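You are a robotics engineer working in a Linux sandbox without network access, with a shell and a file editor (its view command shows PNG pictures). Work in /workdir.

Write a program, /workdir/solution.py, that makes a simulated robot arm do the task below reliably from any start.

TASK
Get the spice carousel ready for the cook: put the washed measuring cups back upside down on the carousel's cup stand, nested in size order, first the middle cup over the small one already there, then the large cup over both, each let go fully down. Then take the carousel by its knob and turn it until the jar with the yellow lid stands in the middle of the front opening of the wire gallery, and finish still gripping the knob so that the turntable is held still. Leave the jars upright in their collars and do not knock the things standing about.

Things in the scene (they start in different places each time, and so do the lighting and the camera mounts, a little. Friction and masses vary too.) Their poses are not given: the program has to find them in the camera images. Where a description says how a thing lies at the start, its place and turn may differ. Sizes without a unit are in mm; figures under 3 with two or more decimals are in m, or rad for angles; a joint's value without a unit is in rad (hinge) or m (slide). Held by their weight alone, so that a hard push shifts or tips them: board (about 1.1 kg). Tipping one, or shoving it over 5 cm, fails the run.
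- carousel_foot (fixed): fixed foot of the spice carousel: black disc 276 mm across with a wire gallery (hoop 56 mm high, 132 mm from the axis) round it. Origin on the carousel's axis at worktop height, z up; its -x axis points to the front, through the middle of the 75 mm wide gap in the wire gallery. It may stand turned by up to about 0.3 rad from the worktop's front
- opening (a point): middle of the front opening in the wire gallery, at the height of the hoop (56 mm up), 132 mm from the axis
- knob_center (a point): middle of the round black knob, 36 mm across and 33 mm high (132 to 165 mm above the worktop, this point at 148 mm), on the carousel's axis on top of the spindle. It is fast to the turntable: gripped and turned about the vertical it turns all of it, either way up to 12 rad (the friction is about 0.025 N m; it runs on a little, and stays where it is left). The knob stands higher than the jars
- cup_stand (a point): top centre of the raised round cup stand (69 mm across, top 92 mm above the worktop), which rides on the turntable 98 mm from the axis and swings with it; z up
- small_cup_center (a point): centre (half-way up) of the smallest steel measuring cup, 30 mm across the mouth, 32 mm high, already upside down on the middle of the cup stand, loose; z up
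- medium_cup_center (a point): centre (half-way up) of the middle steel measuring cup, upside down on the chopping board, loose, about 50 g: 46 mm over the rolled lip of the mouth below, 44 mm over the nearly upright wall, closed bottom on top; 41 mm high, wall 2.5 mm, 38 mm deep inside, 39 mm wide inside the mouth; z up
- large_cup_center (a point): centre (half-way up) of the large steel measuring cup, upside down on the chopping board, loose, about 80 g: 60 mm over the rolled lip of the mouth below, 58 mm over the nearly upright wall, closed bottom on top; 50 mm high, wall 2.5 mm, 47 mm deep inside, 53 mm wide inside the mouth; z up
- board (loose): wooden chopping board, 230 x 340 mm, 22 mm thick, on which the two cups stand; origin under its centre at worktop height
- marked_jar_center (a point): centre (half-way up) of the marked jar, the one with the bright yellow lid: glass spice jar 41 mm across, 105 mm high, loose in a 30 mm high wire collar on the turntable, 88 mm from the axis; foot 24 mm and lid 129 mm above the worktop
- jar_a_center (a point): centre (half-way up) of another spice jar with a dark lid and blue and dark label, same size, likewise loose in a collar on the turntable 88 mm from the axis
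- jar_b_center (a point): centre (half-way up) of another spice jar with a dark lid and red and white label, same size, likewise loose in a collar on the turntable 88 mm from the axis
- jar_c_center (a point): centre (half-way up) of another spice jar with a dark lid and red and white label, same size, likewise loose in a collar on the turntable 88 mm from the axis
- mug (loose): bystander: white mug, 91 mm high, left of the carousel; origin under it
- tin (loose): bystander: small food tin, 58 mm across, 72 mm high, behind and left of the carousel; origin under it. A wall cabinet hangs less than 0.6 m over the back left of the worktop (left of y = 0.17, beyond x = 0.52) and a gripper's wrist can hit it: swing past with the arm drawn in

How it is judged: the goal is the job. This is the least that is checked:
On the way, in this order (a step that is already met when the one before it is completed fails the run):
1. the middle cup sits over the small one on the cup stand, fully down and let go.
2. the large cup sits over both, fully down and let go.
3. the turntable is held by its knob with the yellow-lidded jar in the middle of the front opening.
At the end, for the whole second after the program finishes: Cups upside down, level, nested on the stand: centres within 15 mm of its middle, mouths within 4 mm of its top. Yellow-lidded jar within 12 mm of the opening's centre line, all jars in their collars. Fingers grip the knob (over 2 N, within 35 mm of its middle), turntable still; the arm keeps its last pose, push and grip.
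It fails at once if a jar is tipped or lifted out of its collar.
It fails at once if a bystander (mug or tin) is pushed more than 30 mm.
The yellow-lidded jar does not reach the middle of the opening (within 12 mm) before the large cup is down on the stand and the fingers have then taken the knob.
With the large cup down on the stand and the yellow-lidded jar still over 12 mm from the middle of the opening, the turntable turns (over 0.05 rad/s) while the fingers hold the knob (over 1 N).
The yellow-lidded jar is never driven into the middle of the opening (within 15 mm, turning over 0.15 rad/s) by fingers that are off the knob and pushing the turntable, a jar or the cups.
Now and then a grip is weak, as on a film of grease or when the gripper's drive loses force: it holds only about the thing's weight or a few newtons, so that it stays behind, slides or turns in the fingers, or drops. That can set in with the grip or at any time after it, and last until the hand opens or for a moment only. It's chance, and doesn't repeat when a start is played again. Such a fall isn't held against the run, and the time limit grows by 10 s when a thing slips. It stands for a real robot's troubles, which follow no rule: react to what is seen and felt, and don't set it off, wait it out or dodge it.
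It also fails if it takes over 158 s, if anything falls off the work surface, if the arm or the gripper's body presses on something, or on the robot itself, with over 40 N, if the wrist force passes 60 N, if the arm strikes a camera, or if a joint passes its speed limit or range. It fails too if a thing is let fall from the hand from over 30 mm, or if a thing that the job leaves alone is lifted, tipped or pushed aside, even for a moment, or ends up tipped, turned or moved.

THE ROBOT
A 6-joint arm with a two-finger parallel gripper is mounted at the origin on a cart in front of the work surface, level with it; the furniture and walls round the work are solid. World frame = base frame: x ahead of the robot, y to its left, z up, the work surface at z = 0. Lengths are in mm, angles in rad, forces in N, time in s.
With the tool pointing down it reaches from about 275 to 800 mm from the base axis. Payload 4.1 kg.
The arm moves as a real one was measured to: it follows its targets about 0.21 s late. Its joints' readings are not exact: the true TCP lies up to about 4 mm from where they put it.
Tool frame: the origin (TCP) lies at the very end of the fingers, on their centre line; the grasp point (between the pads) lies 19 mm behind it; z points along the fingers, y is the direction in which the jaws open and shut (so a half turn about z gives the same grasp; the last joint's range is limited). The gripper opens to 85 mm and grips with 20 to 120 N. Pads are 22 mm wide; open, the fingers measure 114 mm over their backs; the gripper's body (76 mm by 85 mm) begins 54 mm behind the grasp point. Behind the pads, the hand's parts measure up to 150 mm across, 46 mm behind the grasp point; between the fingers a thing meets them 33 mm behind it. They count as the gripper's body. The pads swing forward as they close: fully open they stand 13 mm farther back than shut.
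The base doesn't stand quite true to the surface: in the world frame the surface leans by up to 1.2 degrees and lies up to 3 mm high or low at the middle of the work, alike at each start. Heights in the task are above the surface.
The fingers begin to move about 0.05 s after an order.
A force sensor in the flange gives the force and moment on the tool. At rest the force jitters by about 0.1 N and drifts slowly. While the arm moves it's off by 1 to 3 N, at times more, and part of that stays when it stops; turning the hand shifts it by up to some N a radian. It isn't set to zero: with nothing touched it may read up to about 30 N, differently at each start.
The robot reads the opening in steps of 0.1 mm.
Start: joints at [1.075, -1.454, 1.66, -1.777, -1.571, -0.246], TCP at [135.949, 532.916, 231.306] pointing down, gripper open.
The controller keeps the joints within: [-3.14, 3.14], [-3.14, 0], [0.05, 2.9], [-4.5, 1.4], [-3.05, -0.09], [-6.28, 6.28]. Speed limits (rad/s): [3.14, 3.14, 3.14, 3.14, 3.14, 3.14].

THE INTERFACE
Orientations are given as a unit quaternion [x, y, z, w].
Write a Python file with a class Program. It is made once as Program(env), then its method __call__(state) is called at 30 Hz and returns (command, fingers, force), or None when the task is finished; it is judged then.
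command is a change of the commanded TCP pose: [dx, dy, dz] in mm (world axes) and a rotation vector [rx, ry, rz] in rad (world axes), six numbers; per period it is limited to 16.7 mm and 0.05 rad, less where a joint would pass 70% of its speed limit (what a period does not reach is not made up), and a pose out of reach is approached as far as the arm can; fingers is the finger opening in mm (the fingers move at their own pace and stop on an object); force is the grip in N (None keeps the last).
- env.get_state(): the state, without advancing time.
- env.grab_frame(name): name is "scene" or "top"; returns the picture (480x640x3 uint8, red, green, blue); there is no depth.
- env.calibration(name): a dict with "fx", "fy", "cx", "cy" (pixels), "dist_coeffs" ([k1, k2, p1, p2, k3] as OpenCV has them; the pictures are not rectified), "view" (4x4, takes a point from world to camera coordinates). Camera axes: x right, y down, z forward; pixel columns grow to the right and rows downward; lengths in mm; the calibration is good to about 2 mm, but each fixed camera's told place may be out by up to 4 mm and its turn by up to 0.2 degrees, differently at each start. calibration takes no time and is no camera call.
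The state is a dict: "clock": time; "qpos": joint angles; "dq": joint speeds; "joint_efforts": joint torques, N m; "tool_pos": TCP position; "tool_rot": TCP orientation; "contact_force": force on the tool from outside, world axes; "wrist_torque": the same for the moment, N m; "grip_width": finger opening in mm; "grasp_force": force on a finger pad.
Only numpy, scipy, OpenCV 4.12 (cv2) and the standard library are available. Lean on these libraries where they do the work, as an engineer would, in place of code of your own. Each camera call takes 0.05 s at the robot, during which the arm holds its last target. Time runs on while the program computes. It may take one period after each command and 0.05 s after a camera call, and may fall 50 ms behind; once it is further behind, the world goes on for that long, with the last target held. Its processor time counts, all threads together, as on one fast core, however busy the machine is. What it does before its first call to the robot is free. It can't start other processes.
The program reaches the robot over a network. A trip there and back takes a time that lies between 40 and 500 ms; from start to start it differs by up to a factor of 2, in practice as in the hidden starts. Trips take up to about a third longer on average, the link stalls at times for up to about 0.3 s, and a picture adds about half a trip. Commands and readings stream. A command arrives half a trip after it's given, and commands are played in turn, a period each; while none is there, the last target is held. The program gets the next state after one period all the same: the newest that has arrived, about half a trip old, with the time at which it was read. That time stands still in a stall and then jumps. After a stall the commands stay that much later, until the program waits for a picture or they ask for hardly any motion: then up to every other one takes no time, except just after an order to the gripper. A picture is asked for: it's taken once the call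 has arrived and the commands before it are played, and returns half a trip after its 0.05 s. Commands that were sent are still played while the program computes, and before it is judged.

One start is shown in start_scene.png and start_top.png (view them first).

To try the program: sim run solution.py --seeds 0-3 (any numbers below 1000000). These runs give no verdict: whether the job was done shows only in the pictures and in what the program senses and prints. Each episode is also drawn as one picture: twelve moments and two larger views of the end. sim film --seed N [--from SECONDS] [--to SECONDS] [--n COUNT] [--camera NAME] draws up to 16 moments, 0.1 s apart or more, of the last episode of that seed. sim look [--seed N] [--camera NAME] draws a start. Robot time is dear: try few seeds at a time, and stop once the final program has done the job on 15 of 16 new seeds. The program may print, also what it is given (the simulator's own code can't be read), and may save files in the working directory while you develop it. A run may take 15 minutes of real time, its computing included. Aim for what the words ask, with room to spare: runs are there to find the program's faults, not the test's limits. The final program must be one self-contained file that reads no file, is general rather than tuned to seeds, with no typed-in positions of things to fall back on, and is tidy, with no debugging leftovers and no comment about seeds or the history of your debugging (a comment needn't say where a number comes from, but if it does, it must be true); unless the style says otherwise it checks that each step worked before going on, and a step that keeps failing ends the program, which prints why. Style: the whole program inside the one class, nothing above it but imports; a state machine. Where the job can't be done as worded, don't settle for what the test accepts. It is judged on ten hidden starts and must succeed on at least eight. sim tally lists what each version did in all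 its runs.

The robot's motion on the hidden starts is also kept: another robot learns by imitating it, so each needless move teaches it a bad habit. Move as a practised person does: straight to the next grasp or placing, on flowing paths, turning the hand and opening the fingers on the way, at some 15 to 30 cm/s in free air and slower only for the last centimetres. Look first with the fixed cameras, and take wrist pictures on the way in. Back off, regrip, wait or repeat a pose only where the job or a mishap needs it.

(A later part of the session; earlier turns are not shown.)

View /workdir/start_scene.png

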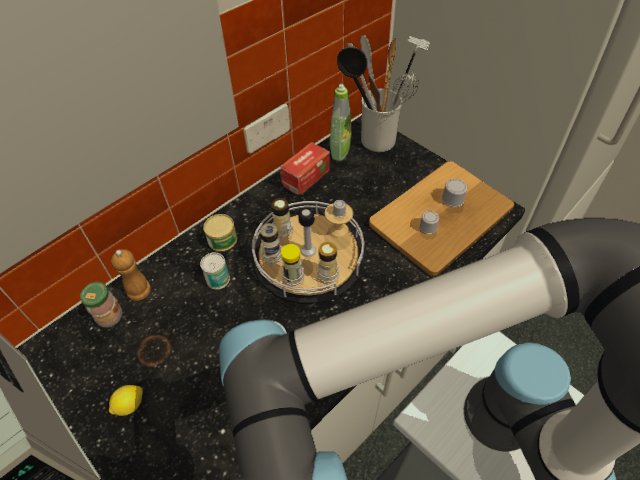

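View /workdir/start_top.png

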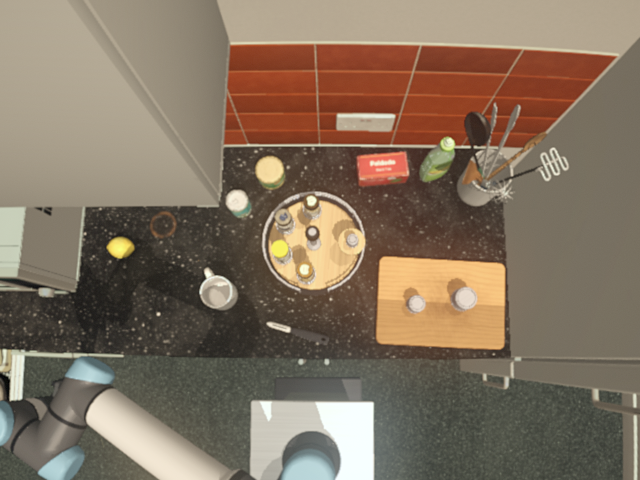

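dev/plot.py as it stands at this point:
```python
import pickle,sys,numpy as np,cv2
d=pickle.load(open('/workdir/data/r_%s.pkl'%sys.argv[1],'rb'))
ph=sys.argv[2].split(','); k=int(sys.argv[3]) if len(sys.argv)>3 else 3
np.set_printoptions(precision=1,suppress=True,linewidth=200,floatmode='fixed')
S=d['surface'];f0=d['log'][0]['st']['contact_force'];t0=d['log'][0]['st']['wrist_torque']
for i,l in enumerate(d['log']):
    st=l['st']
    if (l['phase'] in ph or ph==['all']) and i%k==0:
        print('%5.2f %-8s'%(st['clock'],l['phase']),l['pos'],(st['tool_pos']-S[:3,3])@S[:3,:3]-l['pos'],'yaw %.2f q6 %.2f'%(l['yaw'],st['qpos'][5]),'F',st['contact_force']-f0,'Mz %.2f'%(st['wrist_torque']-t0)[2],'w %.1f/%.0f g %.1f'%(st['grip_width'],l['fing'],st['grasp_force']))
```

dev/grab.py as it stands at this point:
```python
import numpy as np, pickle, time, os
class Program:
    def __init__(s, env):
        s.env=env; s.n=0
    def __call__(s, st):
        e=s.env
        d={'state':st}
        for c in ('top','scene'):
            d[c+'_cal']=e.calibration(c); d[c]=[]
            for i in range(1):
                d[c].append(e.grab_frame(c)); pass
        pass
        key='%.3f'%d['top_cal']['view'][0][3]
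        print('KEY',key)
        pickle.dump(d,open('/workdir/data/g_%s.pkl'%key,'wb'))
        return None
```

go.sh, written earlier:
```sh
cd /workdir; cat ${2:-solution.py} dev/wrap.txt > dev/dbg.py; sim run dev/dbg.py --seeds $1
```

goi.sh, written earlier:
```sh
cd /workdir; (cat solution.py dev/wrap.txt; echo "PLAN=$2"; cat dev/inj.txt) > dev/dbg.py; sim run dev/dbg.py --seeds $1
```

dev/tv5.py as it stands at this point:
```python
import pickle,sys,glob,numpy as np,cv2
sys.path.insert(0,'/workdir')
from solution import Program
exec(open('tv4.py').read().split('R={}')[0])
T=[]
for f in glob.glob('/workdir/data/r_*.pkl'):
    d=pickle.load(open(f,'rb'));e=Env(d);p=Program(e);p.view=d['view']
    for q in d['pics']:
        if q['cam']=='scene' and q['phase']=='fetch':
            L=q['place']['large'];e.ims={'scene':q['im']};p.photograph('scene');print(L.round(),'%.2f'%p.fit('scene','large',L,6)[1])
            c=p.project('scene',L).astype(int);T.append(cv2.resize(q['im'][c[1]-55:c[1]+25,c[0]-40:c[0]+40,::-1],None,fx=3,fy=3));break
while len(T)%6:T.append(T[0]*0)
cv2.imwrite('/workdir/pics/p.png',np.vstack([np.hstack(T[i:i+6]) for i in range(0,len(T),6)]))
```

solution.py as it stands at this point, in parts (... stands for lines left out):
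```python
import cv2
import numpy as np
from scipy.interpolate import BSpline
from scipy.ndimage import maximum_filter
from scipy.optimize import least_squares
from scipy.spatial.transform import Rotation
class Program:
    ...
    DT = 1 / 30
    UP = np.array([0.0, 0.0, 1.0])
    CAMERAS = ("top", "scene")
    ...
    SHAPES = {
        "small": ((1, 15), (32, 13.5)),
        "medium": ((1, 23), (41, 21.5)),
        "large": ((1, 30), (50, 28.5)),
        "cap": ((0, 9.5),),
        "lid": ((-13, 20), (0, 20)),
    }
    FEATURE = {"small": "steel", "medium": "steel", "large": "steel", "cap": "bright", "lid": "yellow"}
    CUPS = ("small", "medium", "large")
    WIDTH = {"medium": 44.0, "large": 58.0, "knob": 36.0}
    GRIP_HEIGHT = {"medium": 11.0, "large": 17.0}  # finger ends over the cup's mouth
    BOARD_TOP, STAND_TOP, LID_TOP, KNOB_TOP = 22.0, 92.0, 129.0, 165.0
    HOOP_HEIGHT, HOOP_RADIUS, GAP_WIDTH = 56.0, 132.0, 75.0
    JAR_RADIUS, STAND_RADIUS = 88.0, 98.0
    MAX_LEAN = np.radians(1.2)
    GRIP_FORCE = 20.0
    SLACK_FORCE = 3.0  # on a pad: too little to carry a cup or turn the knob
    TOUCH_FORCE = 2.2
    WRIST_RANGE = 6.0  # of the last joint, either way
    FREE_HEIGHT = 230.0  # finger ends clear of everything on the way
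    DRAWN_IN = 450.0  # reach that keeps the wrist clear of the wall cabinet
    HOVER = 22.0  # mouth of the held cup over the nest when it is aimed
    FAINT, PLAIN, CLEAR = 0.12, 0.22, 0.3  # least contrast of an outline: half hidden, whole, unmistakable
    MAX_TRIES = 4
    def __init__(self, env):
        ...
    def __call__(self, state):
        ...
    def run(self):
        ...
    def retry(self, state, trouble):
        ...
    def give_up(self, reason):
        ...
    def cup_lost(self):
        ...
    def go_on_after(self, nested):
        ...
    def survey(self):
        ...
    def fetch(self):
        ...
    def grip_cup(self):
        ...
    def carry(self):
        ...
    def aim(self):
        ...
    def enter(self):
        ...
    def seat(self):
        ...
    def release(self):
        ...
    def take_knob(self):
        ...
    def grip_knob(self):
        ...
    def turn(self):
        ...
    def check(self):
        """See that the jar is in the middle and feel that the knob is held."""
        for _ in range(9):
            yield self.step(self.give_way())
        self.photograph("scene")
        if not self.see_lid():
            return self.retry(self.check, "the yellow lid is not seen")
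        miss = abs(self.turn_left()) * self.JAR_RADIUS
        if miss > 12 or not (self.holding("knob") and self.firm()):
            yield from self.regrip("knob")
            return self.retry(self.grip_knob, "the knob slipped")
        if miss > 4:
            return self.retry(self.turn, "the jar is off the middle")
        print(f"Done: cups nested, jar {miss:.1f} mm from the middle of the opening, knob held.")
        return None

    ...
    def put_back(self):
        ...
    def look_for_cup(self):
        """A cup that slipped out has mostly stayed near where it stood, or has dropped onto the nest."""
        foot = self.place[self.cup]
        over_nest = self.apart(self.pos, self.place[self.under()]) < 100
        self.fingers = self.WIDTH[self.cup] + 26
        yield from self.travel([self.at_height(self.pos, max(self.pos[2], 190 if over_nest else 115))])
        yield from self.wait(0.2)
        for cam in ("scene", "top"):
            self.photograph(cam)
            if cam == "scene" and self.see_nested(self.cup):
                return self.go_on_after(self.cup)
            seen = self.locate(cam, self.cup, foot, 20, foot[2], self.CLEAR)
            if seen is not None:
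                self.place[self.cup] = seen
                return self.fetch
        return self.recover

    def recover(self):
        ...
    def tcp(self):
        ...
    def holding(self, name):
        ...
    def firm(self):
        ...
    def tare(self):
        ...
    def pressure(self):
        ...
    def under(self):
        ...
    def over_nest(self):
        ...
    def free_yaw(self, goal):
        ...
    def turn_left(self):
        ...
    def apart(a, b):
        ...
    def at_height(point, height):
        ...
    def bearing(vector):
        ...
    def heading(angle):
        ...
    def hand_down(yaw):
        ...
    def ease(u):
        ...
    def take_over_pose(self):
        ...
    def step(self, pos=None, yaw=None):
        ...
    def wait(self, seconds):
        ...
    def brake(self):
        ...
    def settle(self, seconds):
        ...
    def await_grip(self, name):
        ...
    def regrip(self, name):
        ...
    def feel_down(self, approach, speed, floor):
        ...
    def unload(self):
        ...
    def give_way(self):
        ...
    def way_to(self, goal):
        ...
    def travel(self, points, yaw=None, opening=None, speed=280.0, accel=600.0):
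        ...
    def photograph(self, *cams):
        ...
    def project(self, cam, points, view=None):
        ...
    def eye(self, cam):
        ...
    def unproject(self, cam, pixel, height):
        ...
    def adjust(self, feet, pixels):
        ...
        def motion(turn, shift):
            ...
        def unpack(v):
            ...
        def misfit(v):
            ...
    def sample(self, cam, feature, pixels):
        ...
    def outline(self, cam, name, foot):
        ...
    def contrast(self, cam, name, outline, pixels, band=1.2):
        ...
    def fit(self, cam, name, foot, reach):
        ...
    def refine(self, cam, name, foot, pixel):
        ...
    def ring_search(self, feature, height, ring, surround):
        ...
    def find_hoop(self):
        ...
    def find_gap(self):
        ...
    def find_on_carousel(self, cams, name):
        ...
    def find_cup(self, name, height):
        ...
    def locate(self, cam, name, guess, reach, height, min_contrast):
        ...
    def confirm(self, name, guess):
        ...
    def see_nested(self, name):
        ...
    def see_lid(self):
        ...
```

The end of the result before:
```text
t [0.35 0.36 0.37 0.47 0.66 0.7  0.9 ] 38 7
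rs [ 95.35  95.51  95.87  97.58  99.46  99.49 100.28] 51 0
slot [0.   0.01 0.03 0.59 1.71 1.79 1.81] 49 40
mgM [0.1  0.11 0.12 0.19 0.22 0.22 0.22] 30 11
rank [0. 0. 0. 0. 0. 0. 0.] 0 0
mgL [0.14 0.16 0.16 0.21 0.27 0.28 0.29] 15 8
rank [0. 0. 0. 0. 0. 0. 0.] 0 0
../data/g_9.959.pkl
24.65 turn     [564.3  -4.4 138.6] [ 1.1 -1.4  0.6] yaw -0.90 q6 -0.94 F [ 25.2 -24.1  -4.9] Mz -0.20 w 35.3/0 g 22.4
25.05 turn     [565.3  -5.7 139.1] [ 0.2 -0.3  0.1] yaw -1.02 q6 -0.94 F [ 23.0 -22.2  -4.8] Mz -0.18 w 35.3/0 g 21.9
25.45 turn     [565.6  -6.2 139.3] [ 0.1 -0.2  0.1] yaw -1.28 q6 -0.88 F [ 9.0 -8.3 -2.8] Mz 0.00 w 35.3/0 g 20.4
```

```bash
cd /workdir; P="{'9.959':{('carry','large'):7},'-9.151':{'knob':-3.5,('carry','large'):3}}"; bash dev/goi.sh 101 "$P" | grep -v drawn;  bash dev/goi.sh 104 "$P" | grep -v drawn; cd dev; python3 - <<'E'
import pickle,numpy as np,cv2
T=[]
for key in ('9.959','-9.151'):
    d=pickle.load(open('/workdir/data/r_%s.pkl'%key,'rb'))
    T+=[cv2.resize(q['im'][140:310,280:510,::-1],None,fx=2.5,fy=2.5,interpolation=cv2.INTER_CUBIC) for q in d['pics'] if q['phase']=='look_for_cup']
cv2.imwrite('/workdir/pics/p.png',np.hstack(T))
E
```

View /workdir/pics/p.png

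```text
seed 101: ran (34.19 s, 0.11 s of it while the program computed)
  peaks (forces smoothed over 0.04 s; joint_speed as a share of its limit): {'wrist_N': 19.82, 'joint_speed': 0.54}
  printed:
    KEY -47.828
    7.4 s: the medium cup slipped out.
       look scene medium 7 0.13 [ 445. -246.  115.] [538. -90.  92.]
      nested medium False c 0.13 rel 178.7 57.5
       look scene medium 20 0.46 [ 445. -246.  115.] [ 442. -251.   22.]
      aim medium lat -1.2 along -0.7 hold 11.2
      seat -0.3
      nested medium True c 0.29 rel 0.3 0.6
      aim large lat -0.9 along 0.2 hold 17.3
      seat -0.1
      nested large True c 0.32 rel 0.1 0.3
      lid True 2.353 -> 2.350
    knob defl 1.854785559888612
      lid True 2.350 -> -0.008
    Done: cups nested, jar 0.7 mm from the middle of the opening, knob held.
1 run
seed 104: ran (36.75 s, 0.2 s of it while the program computed)
  peaks (forces smoothed over 0.04 s; joint_speed as a share of its limit): {'wrist_N': 41.68, 'joint_speed': 0.35}
  printed:
    KEY -9.151
      aim medium lat 2.9 along 0.7 hold 11.2
      seat 0.3
      nested medium True c 0.31 rel 0.5 1.2
    INJECT ('carry', 'large') [ 488. -368.   44.]
    17.0 s: the large cup slipped out.
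       look scene large 7 0.15 [ 493. -318.  153.] [513. -90.  92.]
      nested large False c 0.15 rel 198.5 200.1
       look scene large 20 0.41 [ 493. -318.  153.] [ 486. -370.   22.]
      nested medium True c 0.31 rel 0.5 1.2
      aim large lat 2.9 along 1.4 hold 17.4
      seat 0.8
      nested large True c 0.38 rel 0.3 1.7
      lid True -2.992 -> -3.029
    knob defl 4.343173361606449
      lid True -3.029 -> 0.050
    33.9 s: the jar is off the middle.
      lid True 0.050 -> 0.011
    Done: cups nested, jar 1.0 mm from the middle of the opening, knob held.
1 run
Traceback (most recent call last):
  File "<stdin>", line 4, in <module>
FileNotFoundError: [Errno 2] No such file or directory: '/workdir/data/r_9.959.pkl'
```

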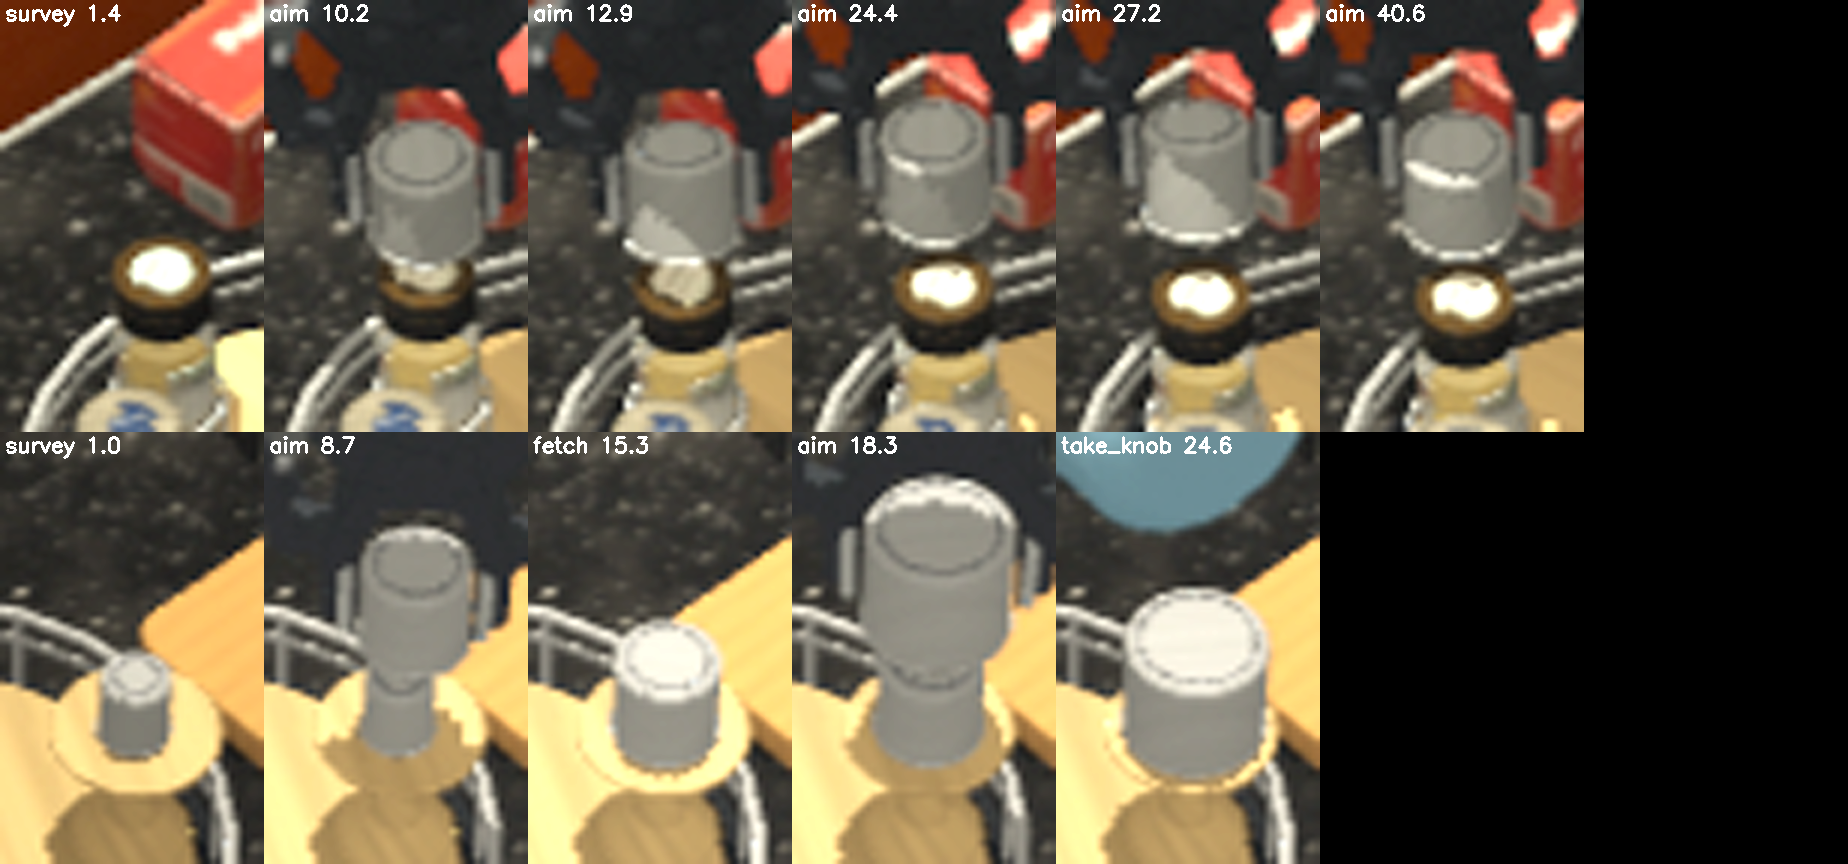

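```bash
cd /workdir; sed -i "s/'scene' and q\['phase'\]=='fetch'/'scene' and q['phase']=='fetch' and ('47.828' in f or '9.151' in f)/" dev/tv5.py; (cd dev; python3 tv5.py); sim film --seed 106 --from 16 --to 19 --n 4 --camera scene
```

View /workdir/pics/p.png

```text
[ 432. -360.   22.] 0.36
[ 486. -370.   22.] 0.43
picture: /workdir/pics/part_12_106.png
```

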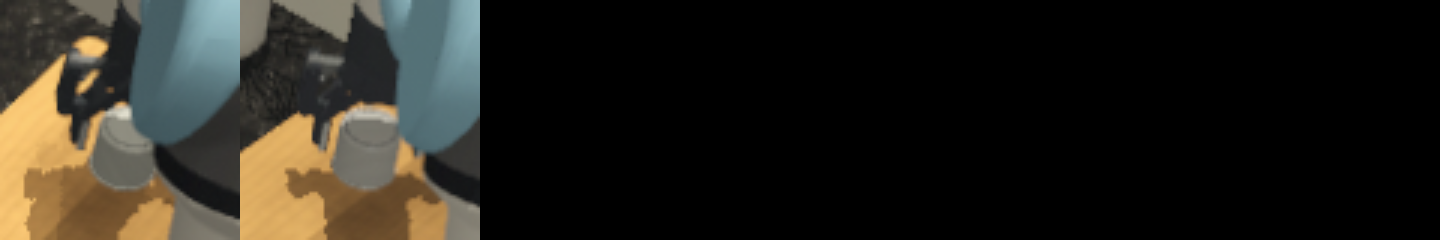

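```bash
cd /workdir; python3 - <<'E'
s=open('solution.py').read()
def rep(a,b):
    global s
    assert s.count(a)==1,(s.count(a),a)
    s=s.replace(a,b)
rep('''            seen = self.locate(cam, self.cup, foot, 20, foot[2], self.CLEAR)
            if seen is not None:
                self.place[self.cup] = seen
                return self.fetch
''','''            # The elbow may hide part of the cup; right at its old place, part of an outline will do.
            for reach, least in ((20, self.CLEAR), (3, 1.5 * self.FAINT)):
                seen = self.locate(cam, self.cup, foot, reach, foot[2], least)
                if seen is not None:
                    self.place[self.cup] = seen
                    return self.fetch
''')
open('solution.py','w').write(s)
E
sed -i 's/if s.phase==.turn. else 40; s._w=st\[.grip_width.\]+8/if s.phase=="turn" else 40; s._w=st["grip_width"]+8/' dev/inj.txt
P="{'-47.828':{('carry','large'):0}}"; bash dev/goi.sh 101 "$P" | grep -v drawn; bash dev/go.sh 103 | grep -v drawn; cd dev; python3 - <<'E'
import pickle,numpy as np,cv2
d=pickle.load(open('/workdir/data/r_-47.828.pkl','rb'))
cv2.imwrite('/workdir/pics/p.png',np.hstack([cv2.resize(q['im'][140:310,280:510,::-1],None,fx=2.5,fy=2.5,interpolation=cv2.INTER_CUBIC) for q in d['pics'] if q['phase']=='look_for_cup']))
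E
```

View /workdir/pics/p.png

```text
seed 101: ran (38.93 s, 0.12 s of it while the program computed)
  peaks (forces smoothed over 0.04 s; joint_speed as a share of its limit): {'wrist_N': 19.81, 'joint_speed': 0.54}
  printed:
    KEY -47.828
      aim medium lat -1.1 along -0.5 hold 11.3
      seat -0.3
      nested medium True c 0.29 rel 0.2 0.7
    INJECT ('carry', 'large') [ 431. -360.   40.]
    16.8 s: the large cup slipped out.
       look scene large 7 0.13 [ 440. -338.  127.] [538. -90.  92.]
      nested large False c 0.13 rel 257.7 132.1
       look scene large 20 0.27 [ 440. -338.  127.] [ 432. -360.   22.]
       look scene large 3 0.27 [ 440. -338.  127.] [ 432. -360.   22.]
      nested medium True c 0.29 rel 0.2 0.7
    21.2 s: the large cup slipped out.
       look scene large 7 0.13 [ 481. -236.  184.] [538. -90.  92.]
      nested large False c 0.13 rel 256.6 132.7
       look scene large 20 0.29 [ 481. -236.  184.] [ 433. -359.   22.]
       look scene large 3 0.29 [ 481. -236.  184.] [ 433. -359.   22.]
      nested medium True c 0.29 rel 0.2 0.7
      aim large lat -0.8 along 0.0 hold 17.3
      seat -0.1
      nested large True c 0.32 rel 0.2 0.3
      lid True 2.353 -> 2.346
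    knob defl 1.8546189041944376
      lid True 2.346 -> -0.004
    Done: cups nested, jar 0.4 mm from the middle of the opening, knob held.
1 run
seed 103: ran (33.52 s, 0.12 s of it while the program computed)
  peaks (forces smoothed over 0.04 s; joint_speed as a share of its limit): {'wrist_N': 41.64, 'joint_speed': 0.52}
  printed:
    KEY -31.248
      aim medium lat 1.6 along -0.5 hold 11.2
      seat 0.3
      nested medium True c 0.32 rel -0.1 1.7
      aim large lat 2.0 along 0.4 hold 17.3
      seat 0.1
      nested large True c 0.30 rel -0.2 1.2
      lid True 1.213 -> 1.202
      lid True 1.202 -> 0.049
    30.4 s: the jar is off the middle.
      lid True 0.049 -> -0.003
    Done: cups nested, jar 0.2 mm from the middle of the opening, knob held.
1 run
```

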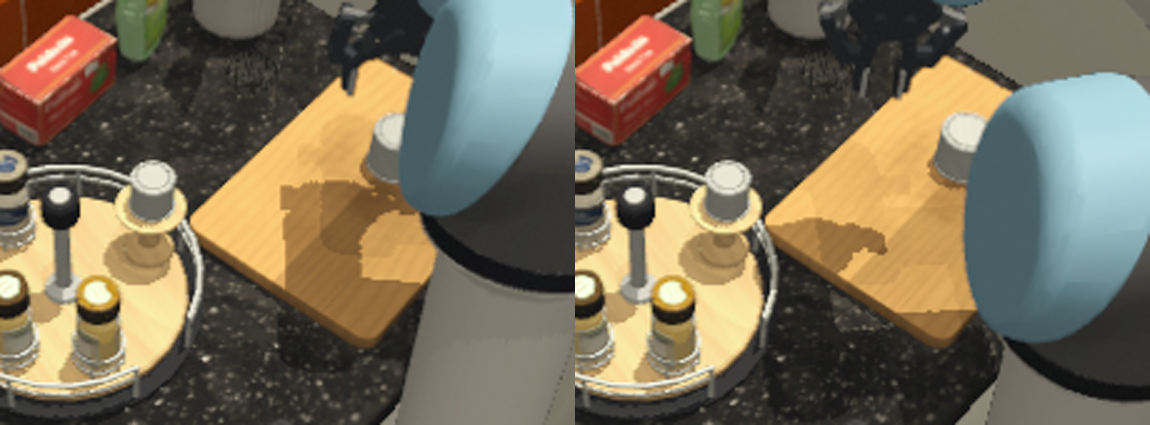

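```bash
cd /workdir/dev; python3 plot.py -31.248 grip_knob,turn 5 | head -14;  python3 plot.py -9.151 grip_knob,turn 5 | head -12
```

```text
27.22 turn     [558.7 -25.0 138.7] [ 0.9 -1.5  0.5] yaw -3.97 q6 2.12 F [ 23.3 -26.4  -7.4] Mz -0.22 w 35.3/0 g 21.0
27.38 turn     [559.2 -25.9 139.0] [ 0.4 -0.6  0.2] yaw -3.91 q6 2.12 F [ 23.1 -26.3  -7.6] Mz -0.22 w 35.3/0 g 21.0
27.55 turn     [559.4 -26.2 139.1] [ 0.2 -0.3  0.1] yaw -3.83 q6 2.12 F [ 23.1 -26.3  -7.6] Mz -0.21 w 35.3/0 g 21.0
27.72 turn     [559.5 -26.4 139.2] [ 0.1 -0.2  0.1] yaw -3.72 q6 2.11 F [ 22.0 -25.0  -7.8] Mz -0.22 w 35.3/0 g 20.8
27.88 turn     [559.7 -26.6 139.2] [ 0.1 -0.3  0.1] yaw -3.60 q6 2.10 F [ 14.8 -17.0  -6.5] Mz -0.18 w 35.3/0 g 20.5
28.05 turn     [559.8 -26.8 139.3] [ 0.2 -0.2  0.0] yaw -3.47 q6 2.06 F [  9.0 -11.6  -5.7] Mz -0.15 w 35.3/0 g 20.5
28.22 turn     [559.9 -27.0 139.3] [ 0.1 -0.2  0.0] yaw -3.33 q6 1.99 F [ 6.8 -7.8 -5.5] Mz -0.13 w 35.3/0 g 20.5
28.38 turn     [560.0 -27.2 139.4] [ 0.1 -0.1  0.0] yaw -3.20 q6 1.89 F [ 6.7 -6.7 -5.9] Mz -0.13 w 35.3/0 g 20.5
28.55 turn     [560.1 -27.3 139.4] [ 0.1 -0.1  0.0] yaw -3.07 q6 1.78 F [ 5.1 -5.5 -5.2] Mz -0.12 w 35.3/0 g 20.5
28.72 turn     [560.2 -27.4 139.4] [ 0.1 -0.1  0.0] yaw -2.96 q6 1.65 F [ 4.8 -3.9 -5.7] Mz -0.12 w 35.3/0 g 20.5
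28.88 turn     [560.3 -27.4 139.4] [ 0.1 -0.1  0.0] yaw -2.87 q6 1.52 F [ 4.2 -4.0 -5.9] Mz -0.14 w 35.3/0 g 20.5
29.05 turn     [560.4 -27.5 139.4] [ 0.1 -0.1  0.0] yaw -2.81 q6 1.39 F [ 3.8 -3.5 -5.8] Mz -0.13 w 35.3/0 g 20.5
29.22 turn     [560.5 -27.5 139.4] [ 0.1 -0.0  0.0] yaw -2.78 q6 1.26 F [ 3.8 -2.9 -5.2] Mz -0.13 w 35.3/0 g 20.5
30.52 turn     [560.7 -27.6 139.4] [ 0.1 -0.0 -0.0] yaw -2.77 q6 0.91 F [-0.1 -0.4 -3.2] Mz -0.11 w 35.3/0 g 20.7
28.32 turn     [561.6  -0.9 138.3] [-0.5  0.2  7.0] yaw -0.89 q6 -0.89 F [-0.2 -1.8 -0.7] Mz 0.07 w 64.0/0 g 0.0
29.07 turn     [562.7  -2.6 139.1] [ 0.9 -1.4  0.6] yaw -0.91 q6 -0.94 F [ 25.2 -32.2  -1.2] Mz -0.27 w 40.1/0 g 20.4
29.23 turn     [563.2  -3.4 139.4] [ 0.4 -0.6  0.3] yaw -0.96 q6 -0.94 F [ 25.2 -32.1  -1.2] Mz -0.26 w 40.1/0 g 20.3
29.40 turn     [563.5  -3.8 139.6] [ 0.3 -0.5  0.2] yaw -1.03 q6 -0.94 F [ 25.7 -31.7  -2.2] Mz -0.22 w 39.5/0 g 20.4
29.57 turn     [563.9  -4.5 139.9] [ 0.6 -0.9  0.3] yaw -1.12 q6 -0.93 F [ 26.7 -31.3  -4.9] Mz -0.21 w 36.7/0 g 20.6
29.73 turn     [564.5  -5.3 140.1] [ 0.5 -0.8  0.3] yaw -1.23 q6 -0.90 F [ 23.5 -26.9  -5.3] Mz -0.14 w 35.4/0 g 20.5
29.90 turn     [564.8  -5.8 140.3] [ 0.3 -0.4  0.1] yaw -1.36 q6 -0.84 F [ 19.6 -22.1  -4.4] Mz -0.14 w 35.3/0 g 20.4
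30.07 turn     [564.9  -6.0 140.4] [ 0.1 -0.2  0.1] yaw -1.51 q6 -0.76 F [ 14.2 -17.8  -3.0] Mz -0.08 w 35.3/0 g 20.3
30.23 turn     [565.0  -6.1 140.5] [ 0.1 -0.1  0.1] yaw -1.66 q6 -0.66 F [  8.9 -10.6  -1.3] Mz 0.01 w 35.3/0 g 20.2
30.40 turn     [565.0  -6.2 140.5] [ 0.0 -0.0  0.0] yaw -1.83 q6 -0.54 F [ 4.8 -4.7 -0.7] Mz 0.07 w 35.3/0 g 20.2
30.57 turn     [565.1  -6.1 140.5] [0.0 0.1 0.0] yaw -2.00 q6 -0.41 F [ 2.2 -0.2  0.2] Mz 0.13 w 35.3/0 g 20.2
30.73 turn     [565.1  -6.0 140.5] [-0.0  0.2  0.0] yaw -2.18 q6 -0.26 F [-0.7  3.3  0.8] Mz 0.16 w 35.3/0 g 20.3
```

```bash
cd /workdir; sed -i 's/if miss > 4:/if miss > 5:/' solution.py; sim run solution.py --seeds 200-207 | grep -v "printed\|drawn" | sed 's/(forces smoothed.*limit)//'
```

```text
seed 200: ran (33.98 s, 0.82 s of it while the program computed)
  peaks : {'wrist_N': 12.89, 'joint_speed': 0.54}
    Done: cups nested, jar 0.6 mm from the middle of the opening, knob held.
seed 201: ran (32.78 s, 0.72 s of it while the program computed)
  peaks : {'wrist_N': 24.52, 'joint_speed': 0.35}
    Done: cups nested, jar 1.3 mm from the middle of the opening, knob held.
seed 202: ran (33.78 s, 0.62 s of it while the program computed)
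  peaks : {'wrist_N': 12.48, 'joint_speed': 0.52}
    Done: cups nested, jar 0.7 mm from the middle of the opening, knob held.
seed 203: ran (31.23 s, 0.64 s of it while the program computed)
  peaks : {'wrist_N': 16.78, 'joint_speed': 0.53}
    Done: cups nested, jar 1.1 mm from the middle of the opening, knob held.
seed 204: ran (30.17 s, 0.24 s of it while the program computed)
  peaks : {'wrist_N': 10.15, 'joint_speed': 0.54}
    Done: cups nested, jar 0.7 mm from the middle of the opening, knob held.
seed 205: ran (31.12 s, 0.47 s of it while the program computed)
  peaks : {'wrist_N': 17.61, 'joint_speed': 0.35}
    Done: cups nested, jar 1.3 mm from the middle of the opening, knob held.
seed 206: ran (34.53 s, 0.33 s of it while the program computed)
  peaks : {'wrist_N': 33.7, 'joint_speed': 0.53}
    Done: cups nested, jar 0.2 mm from the middle of the opening, knob held.
seed 207: ran (30.06 s, 0.43 s of it while the program computed)
  peaks : {'wrist_N': 9.22, 'joint_speed': 0.54}
    Done: cups nested, jar 1.1 mm from the middle of the opening, knob held.
8 run
```

```bash
cd /workdir; sim run solution.py --seeds 208-215 | grep -v "printed\|drawn" | sed 's/(forces smoothed.*limit)//'; python3 - <<'E'
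import glob,cv2,os,numpy as np
T=[]
for s in range(200,216):
    im=cv2.imread(max(glob.glob('pics/film_*_%d.png'%s),key=os.path.getmtime))
    t=cv2.resize(im[675+160:675+305,600+215:600+365],None,fx=3,fy=3,interpolation=cv2.INTER_CUBIC); t=cv2.convertScaleAbs(t,alpha=1.5); cv2.putText(t,str(s),(5,25),0,.8,(255,255,255),2); T.append(t)
cv2.imwrite('pics/p.png',np.vstack([np.hstack(T[i:i+4]) for i in range(0,16,4)]))
T=[]
for s in range(200,216):
    im=cv2.imread(max(glob.glob('pics/film_*_%d.png'%s),key=os.path.getmtime))
    T.append(cv2.convertScaleAbs(np.hstack([cv2.resize(im[85:155,105:175],(230,230),interpolation=cv2.INTER_CUBIC),cv2.resize(im[675+160:675+300,225:365],(230,230),interpolation=cv2.INTER_CUBIC)]),alpha=1.5))
cv2.imwrite('pics/q.png',np.vstack([np.hstack(T[i:i+4]) for i in range(0,16,4)]))
E
```

View /workdir/pics/p.png

View /workdir/pics/q.png

```text
seed 208: ran (30.99 s, 0.32 s of it while the program computed)
  peaks : {'wrist_N': 10.93, 'joint_speed': 0.53}
    Done: cups nested, jar 0.3 mm from the middle of the opening, knob held.
seed 209: ran (31.92 s, 0.42 s of it while the program computed)
  peaks : {'wrist_N': 19.51, 'joint_speed': 0.54}
    Done: cups nested, jar 0.4 mm from the middle of the opening, knob held.
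seed 210: ran (32.24 s, 0.44 s of it while the program computed)
  peaks : {'wrist_N': 11.93, 'joint_speed': 0.53}
    Done: cups nested, jar 0.9 mm from the middle of the opening, knob held.
seed 211: ran (31.27 s, 0.4 s of it while the program computed)
  peaks : {'wrist_N': 25.53, 'joint_speed': 0.35}
    Done: cups nested, jar 0.5 mm from the middle of the opening, knob held.
seed 212: ran (29.28 s, 0.21 s of it while the program computed)
  peaks : {'wrist_N': 19.93, 'joint_speed': 0.53}
    Done: cups nested, jar 0.2 mm from the middle of the opening, knob held.
seed 213: ran (33.82 s, 0.33 s of it while the program computed)
  peaks : {'wrist_N': 23.59, 'joint_speed': 0.35}
    Done: cups nested, jar 0.7 mm from the middle of the opening, knob held.
seed 214: ran (34.1 s, 0.47 s of it while the program computed)
  peaks : {'wrist_N': 21.46, 'joint_speed': 0.54}
    Done: cups nested, jar 0.3 mm from the middle of the opening, knob held.
seed 215: ran (34.13 s, 0.42 s of it while the program computed)
  peaks : {'wrist_N': 12.75, 'joint_speed': 0.54}
    Done: cups nested, jar 0.5 mm from the middle of the opening, knob held.
8 run
```

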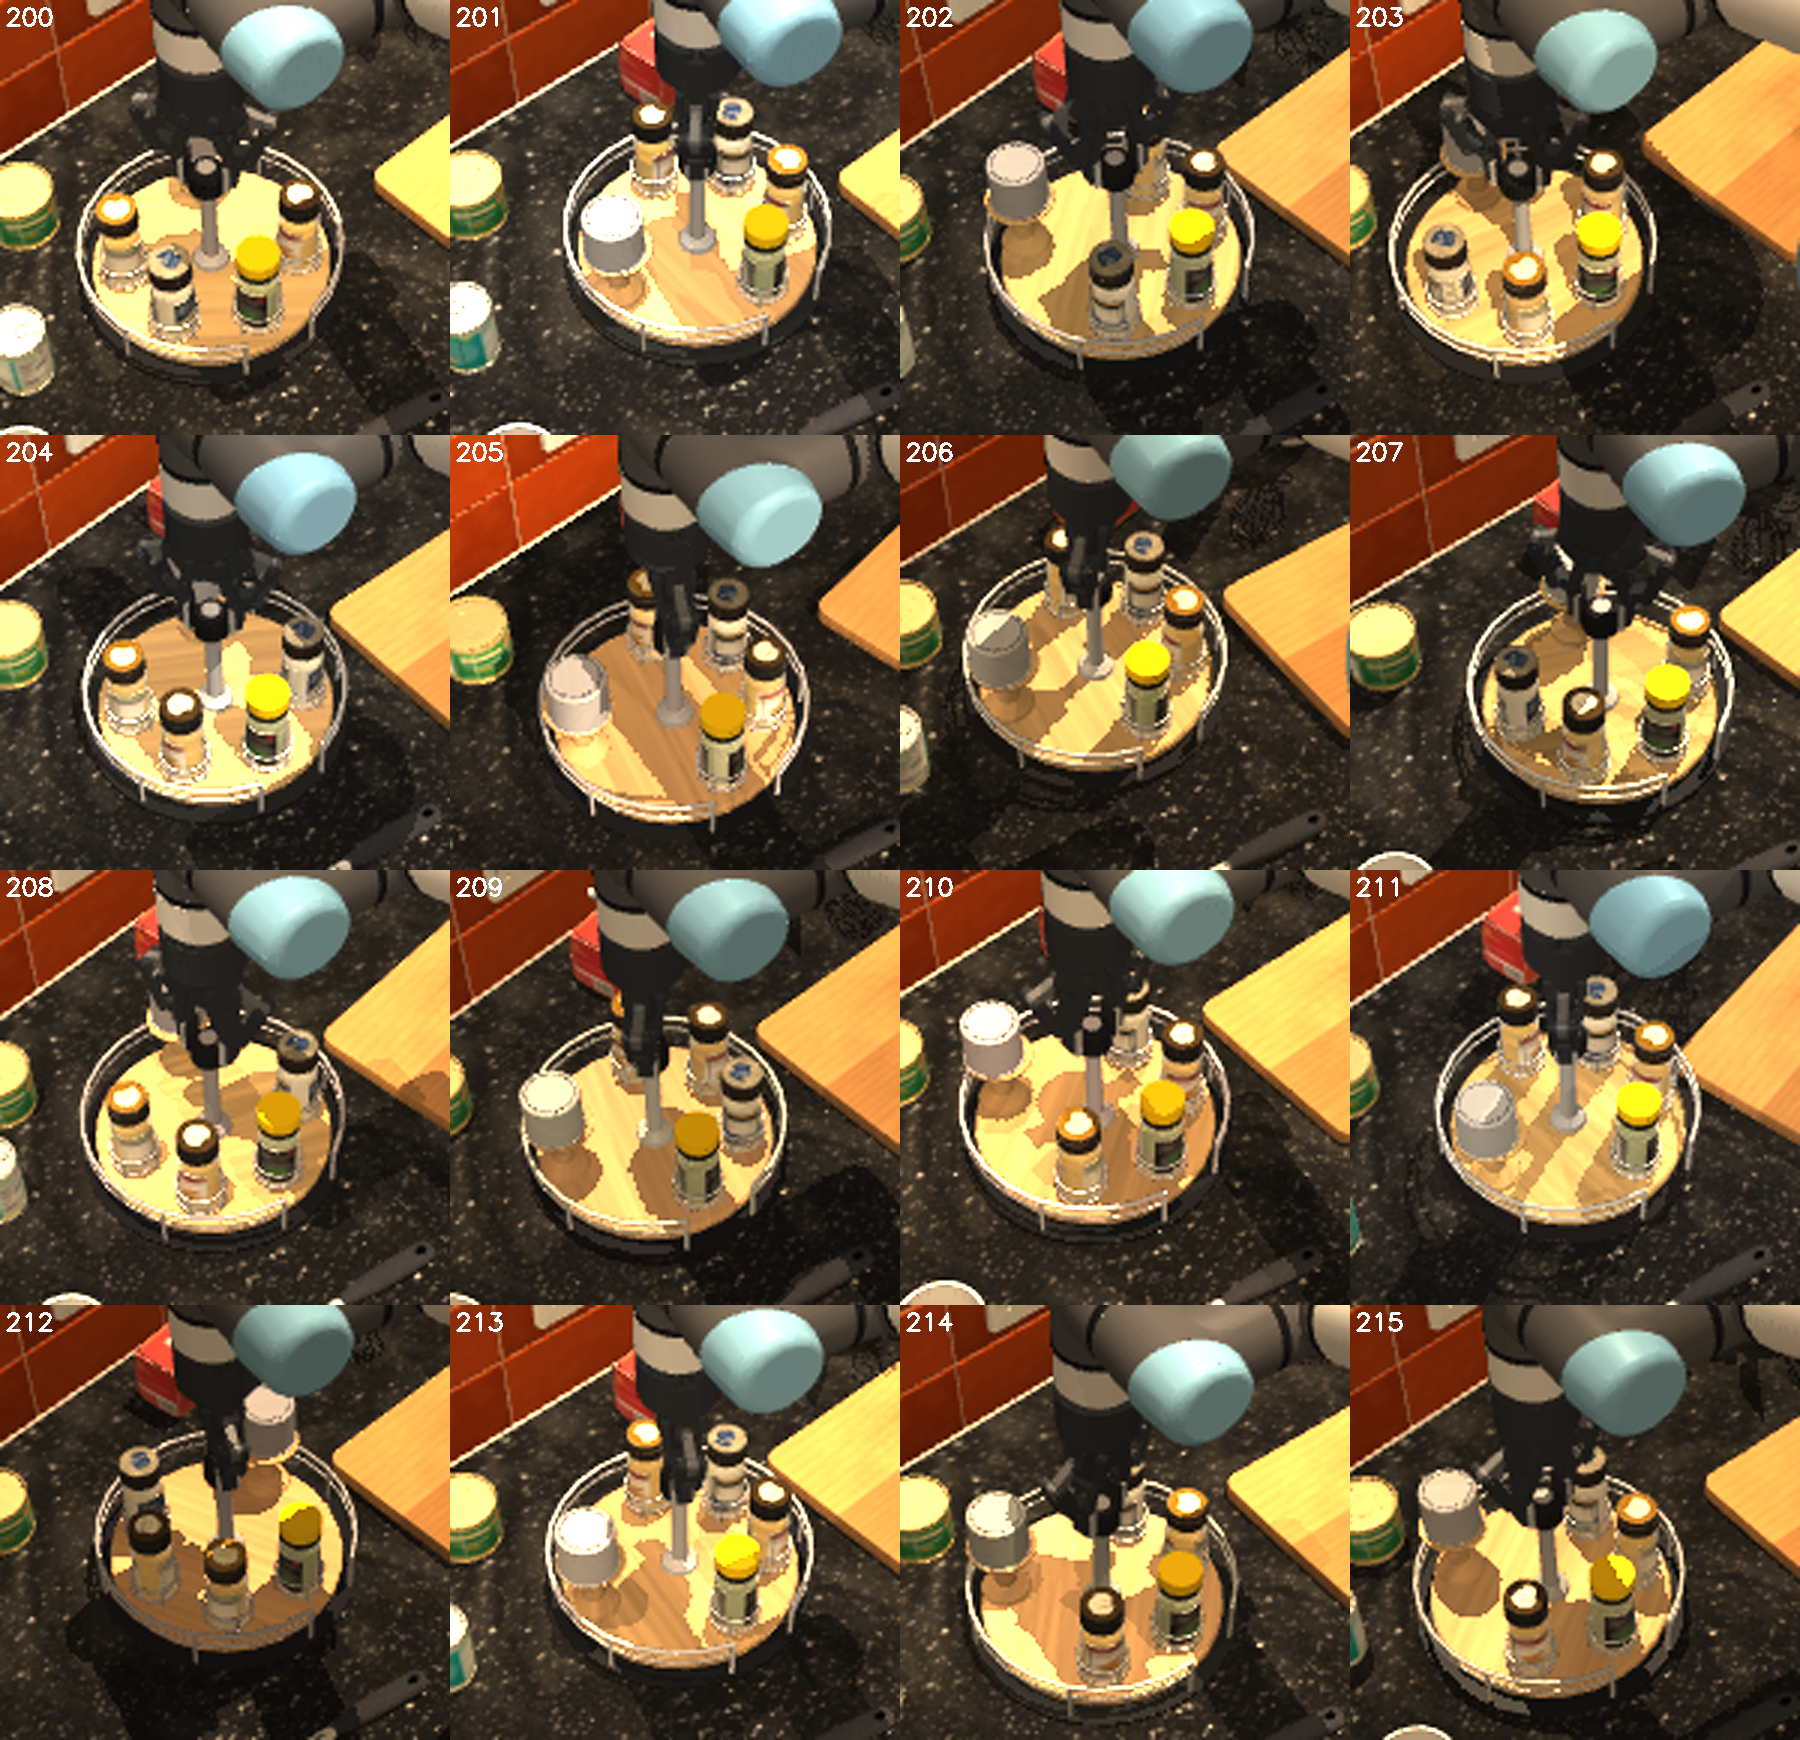

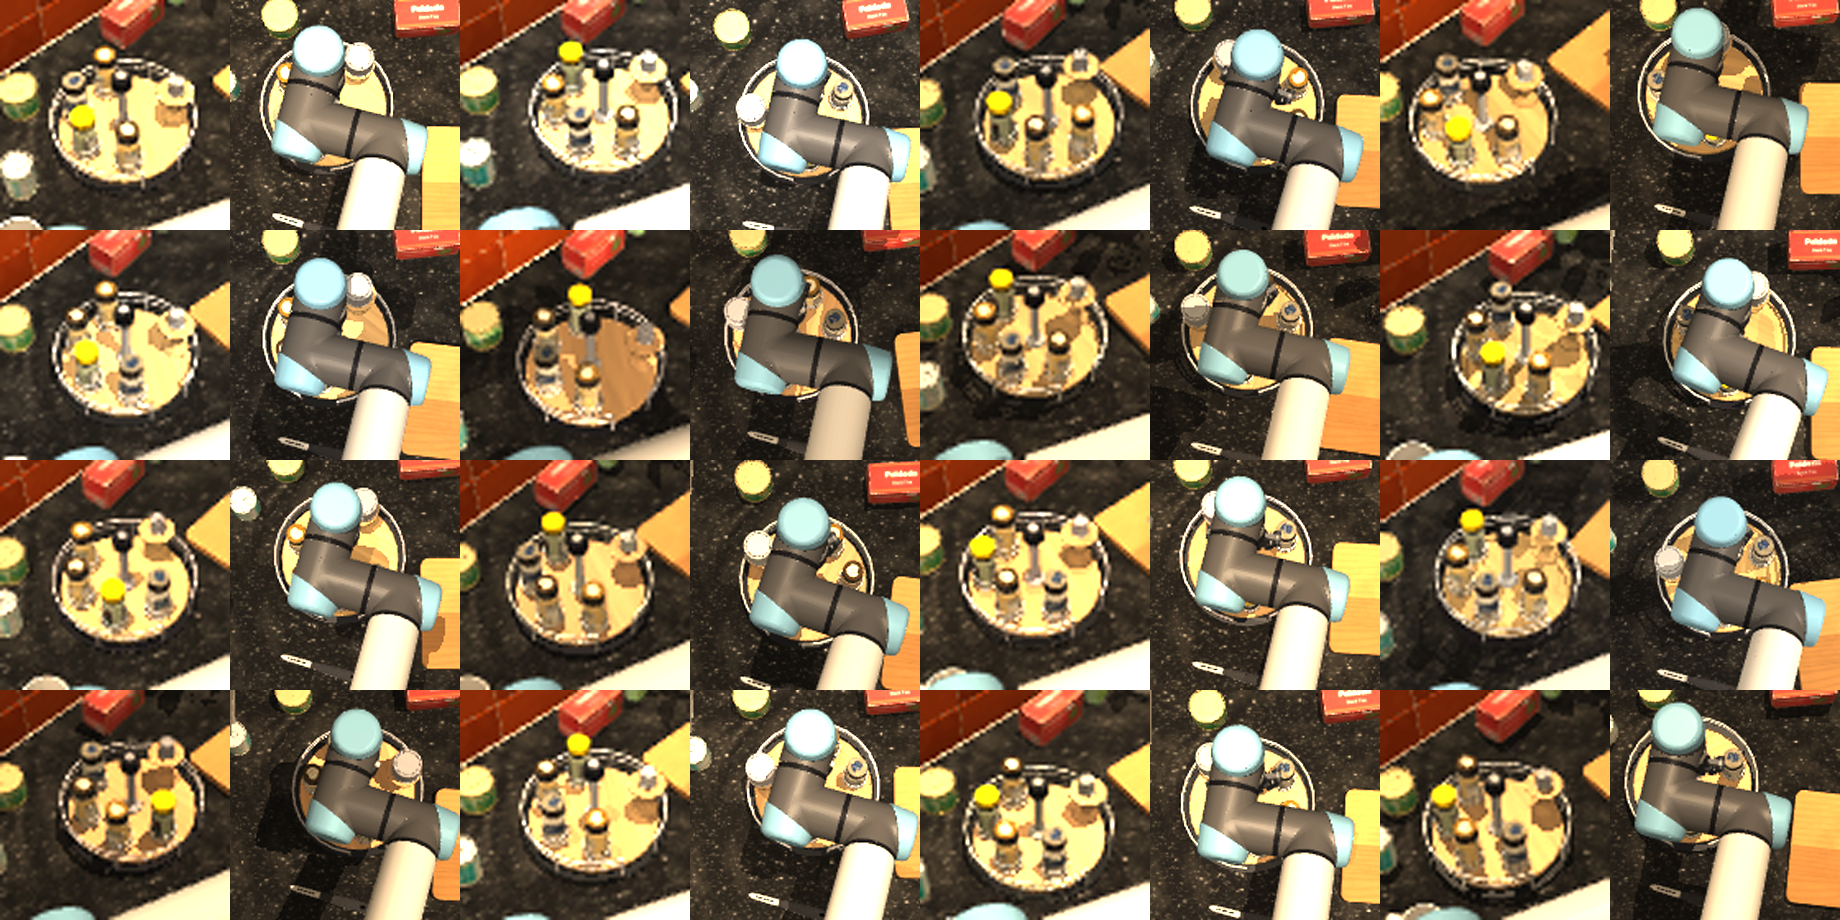

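```bash
cd /workdir; K=$(sim run dev/grab.py --seeds 212 | grep KEY | awk '{print $2}'); cd dev; python3 - <<E
exec(open('tv6.py').read().split('M=[]')[0])
d=pickle.load(open('/workdir/data/g_$K.pkl','rb'));p=Program(Env(d));p.state=d['state'];list(p.survey());print('212 starts',abs(p.turn_left())*88,'mm off')
E
cd ..; grep -n "DBG\|dbg\|seed\|open(" solution.py; python3 -m pyflakes solution.py 2>/dev/null; wc -l solution.py; sim tally | tail -12
```

```text
212 starts 25.22626344125945 mm off
710 solution.py
version 4, dev/dbg.py: 4 runs, on seeds 1-4; peak wrist force 34 N, highest fall 1 mm, largest shift of a thing to be left alone 0 mm
version 5, dev/dbg.py: 6 runs, on seeds 5-10; peak wrist force 30 N, highest fall 0 mm, largest shift of a thing to be left alone 0 mm
version 6, dev/dbg.py: 4 runs, on seeds 0-3; peak wrist force 62 N, highest fall 112 mm, largest shift of a thing to be left alone 0 mm
version 7, dev/dbg.py: 3 runs, on seeds 1-3; peak wrist force 28 N, highest fall 41 mm, largest shift of a thing to be left alone 0 mm
version 8, dev/dbg.py: 2 runs, on seeds 1-2; peak wrist force 29 N, highest fall 1 mm, largest shift of a thing to be left alone 0 mm
version 9, solution.py: 8 runs, on seeds 100-107; peak wrist force 37 N, highest fall 0 mm, largest shift of a thing to be left alone 0 mm
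version 10, dev/dbg.py: 2 runs, on seeds 103-104; peak wrist force 36 N, highest fall 1 mm, largest shift of a thing to be left alone 0 mm
version 11, dev/grab.py: 41 runs, on seeds 100-139,212; peak wrist force 0 N, highest fall 0 mm, largest shift of a thing to be left alone 0 mm
version 12, dev/dbg.py: 2 runs, on seeds 101,104; peak wrist force 42 N, highest fall 0 mm, largest shift of a thing to be left alone 0 mm
version 13, dev/dbg.py: 1 runs, on seeds 101; peak wrist force 20 N, highest fall 0 mm, largest shift of a thing to be left alone 0 mm
version 14, dev/dbg.py: 1 runs, on seeds 103; peak wrist force 42 N, highest fall 0 mm, largest shift of a thing to be left alone 0 mm
version 15, solution.py as it stands: 16 runs, on seeds 200-215; peak wrist force 34 N, highest fall 0 mm, largest shift of a thing to be left alone 0 mm
```

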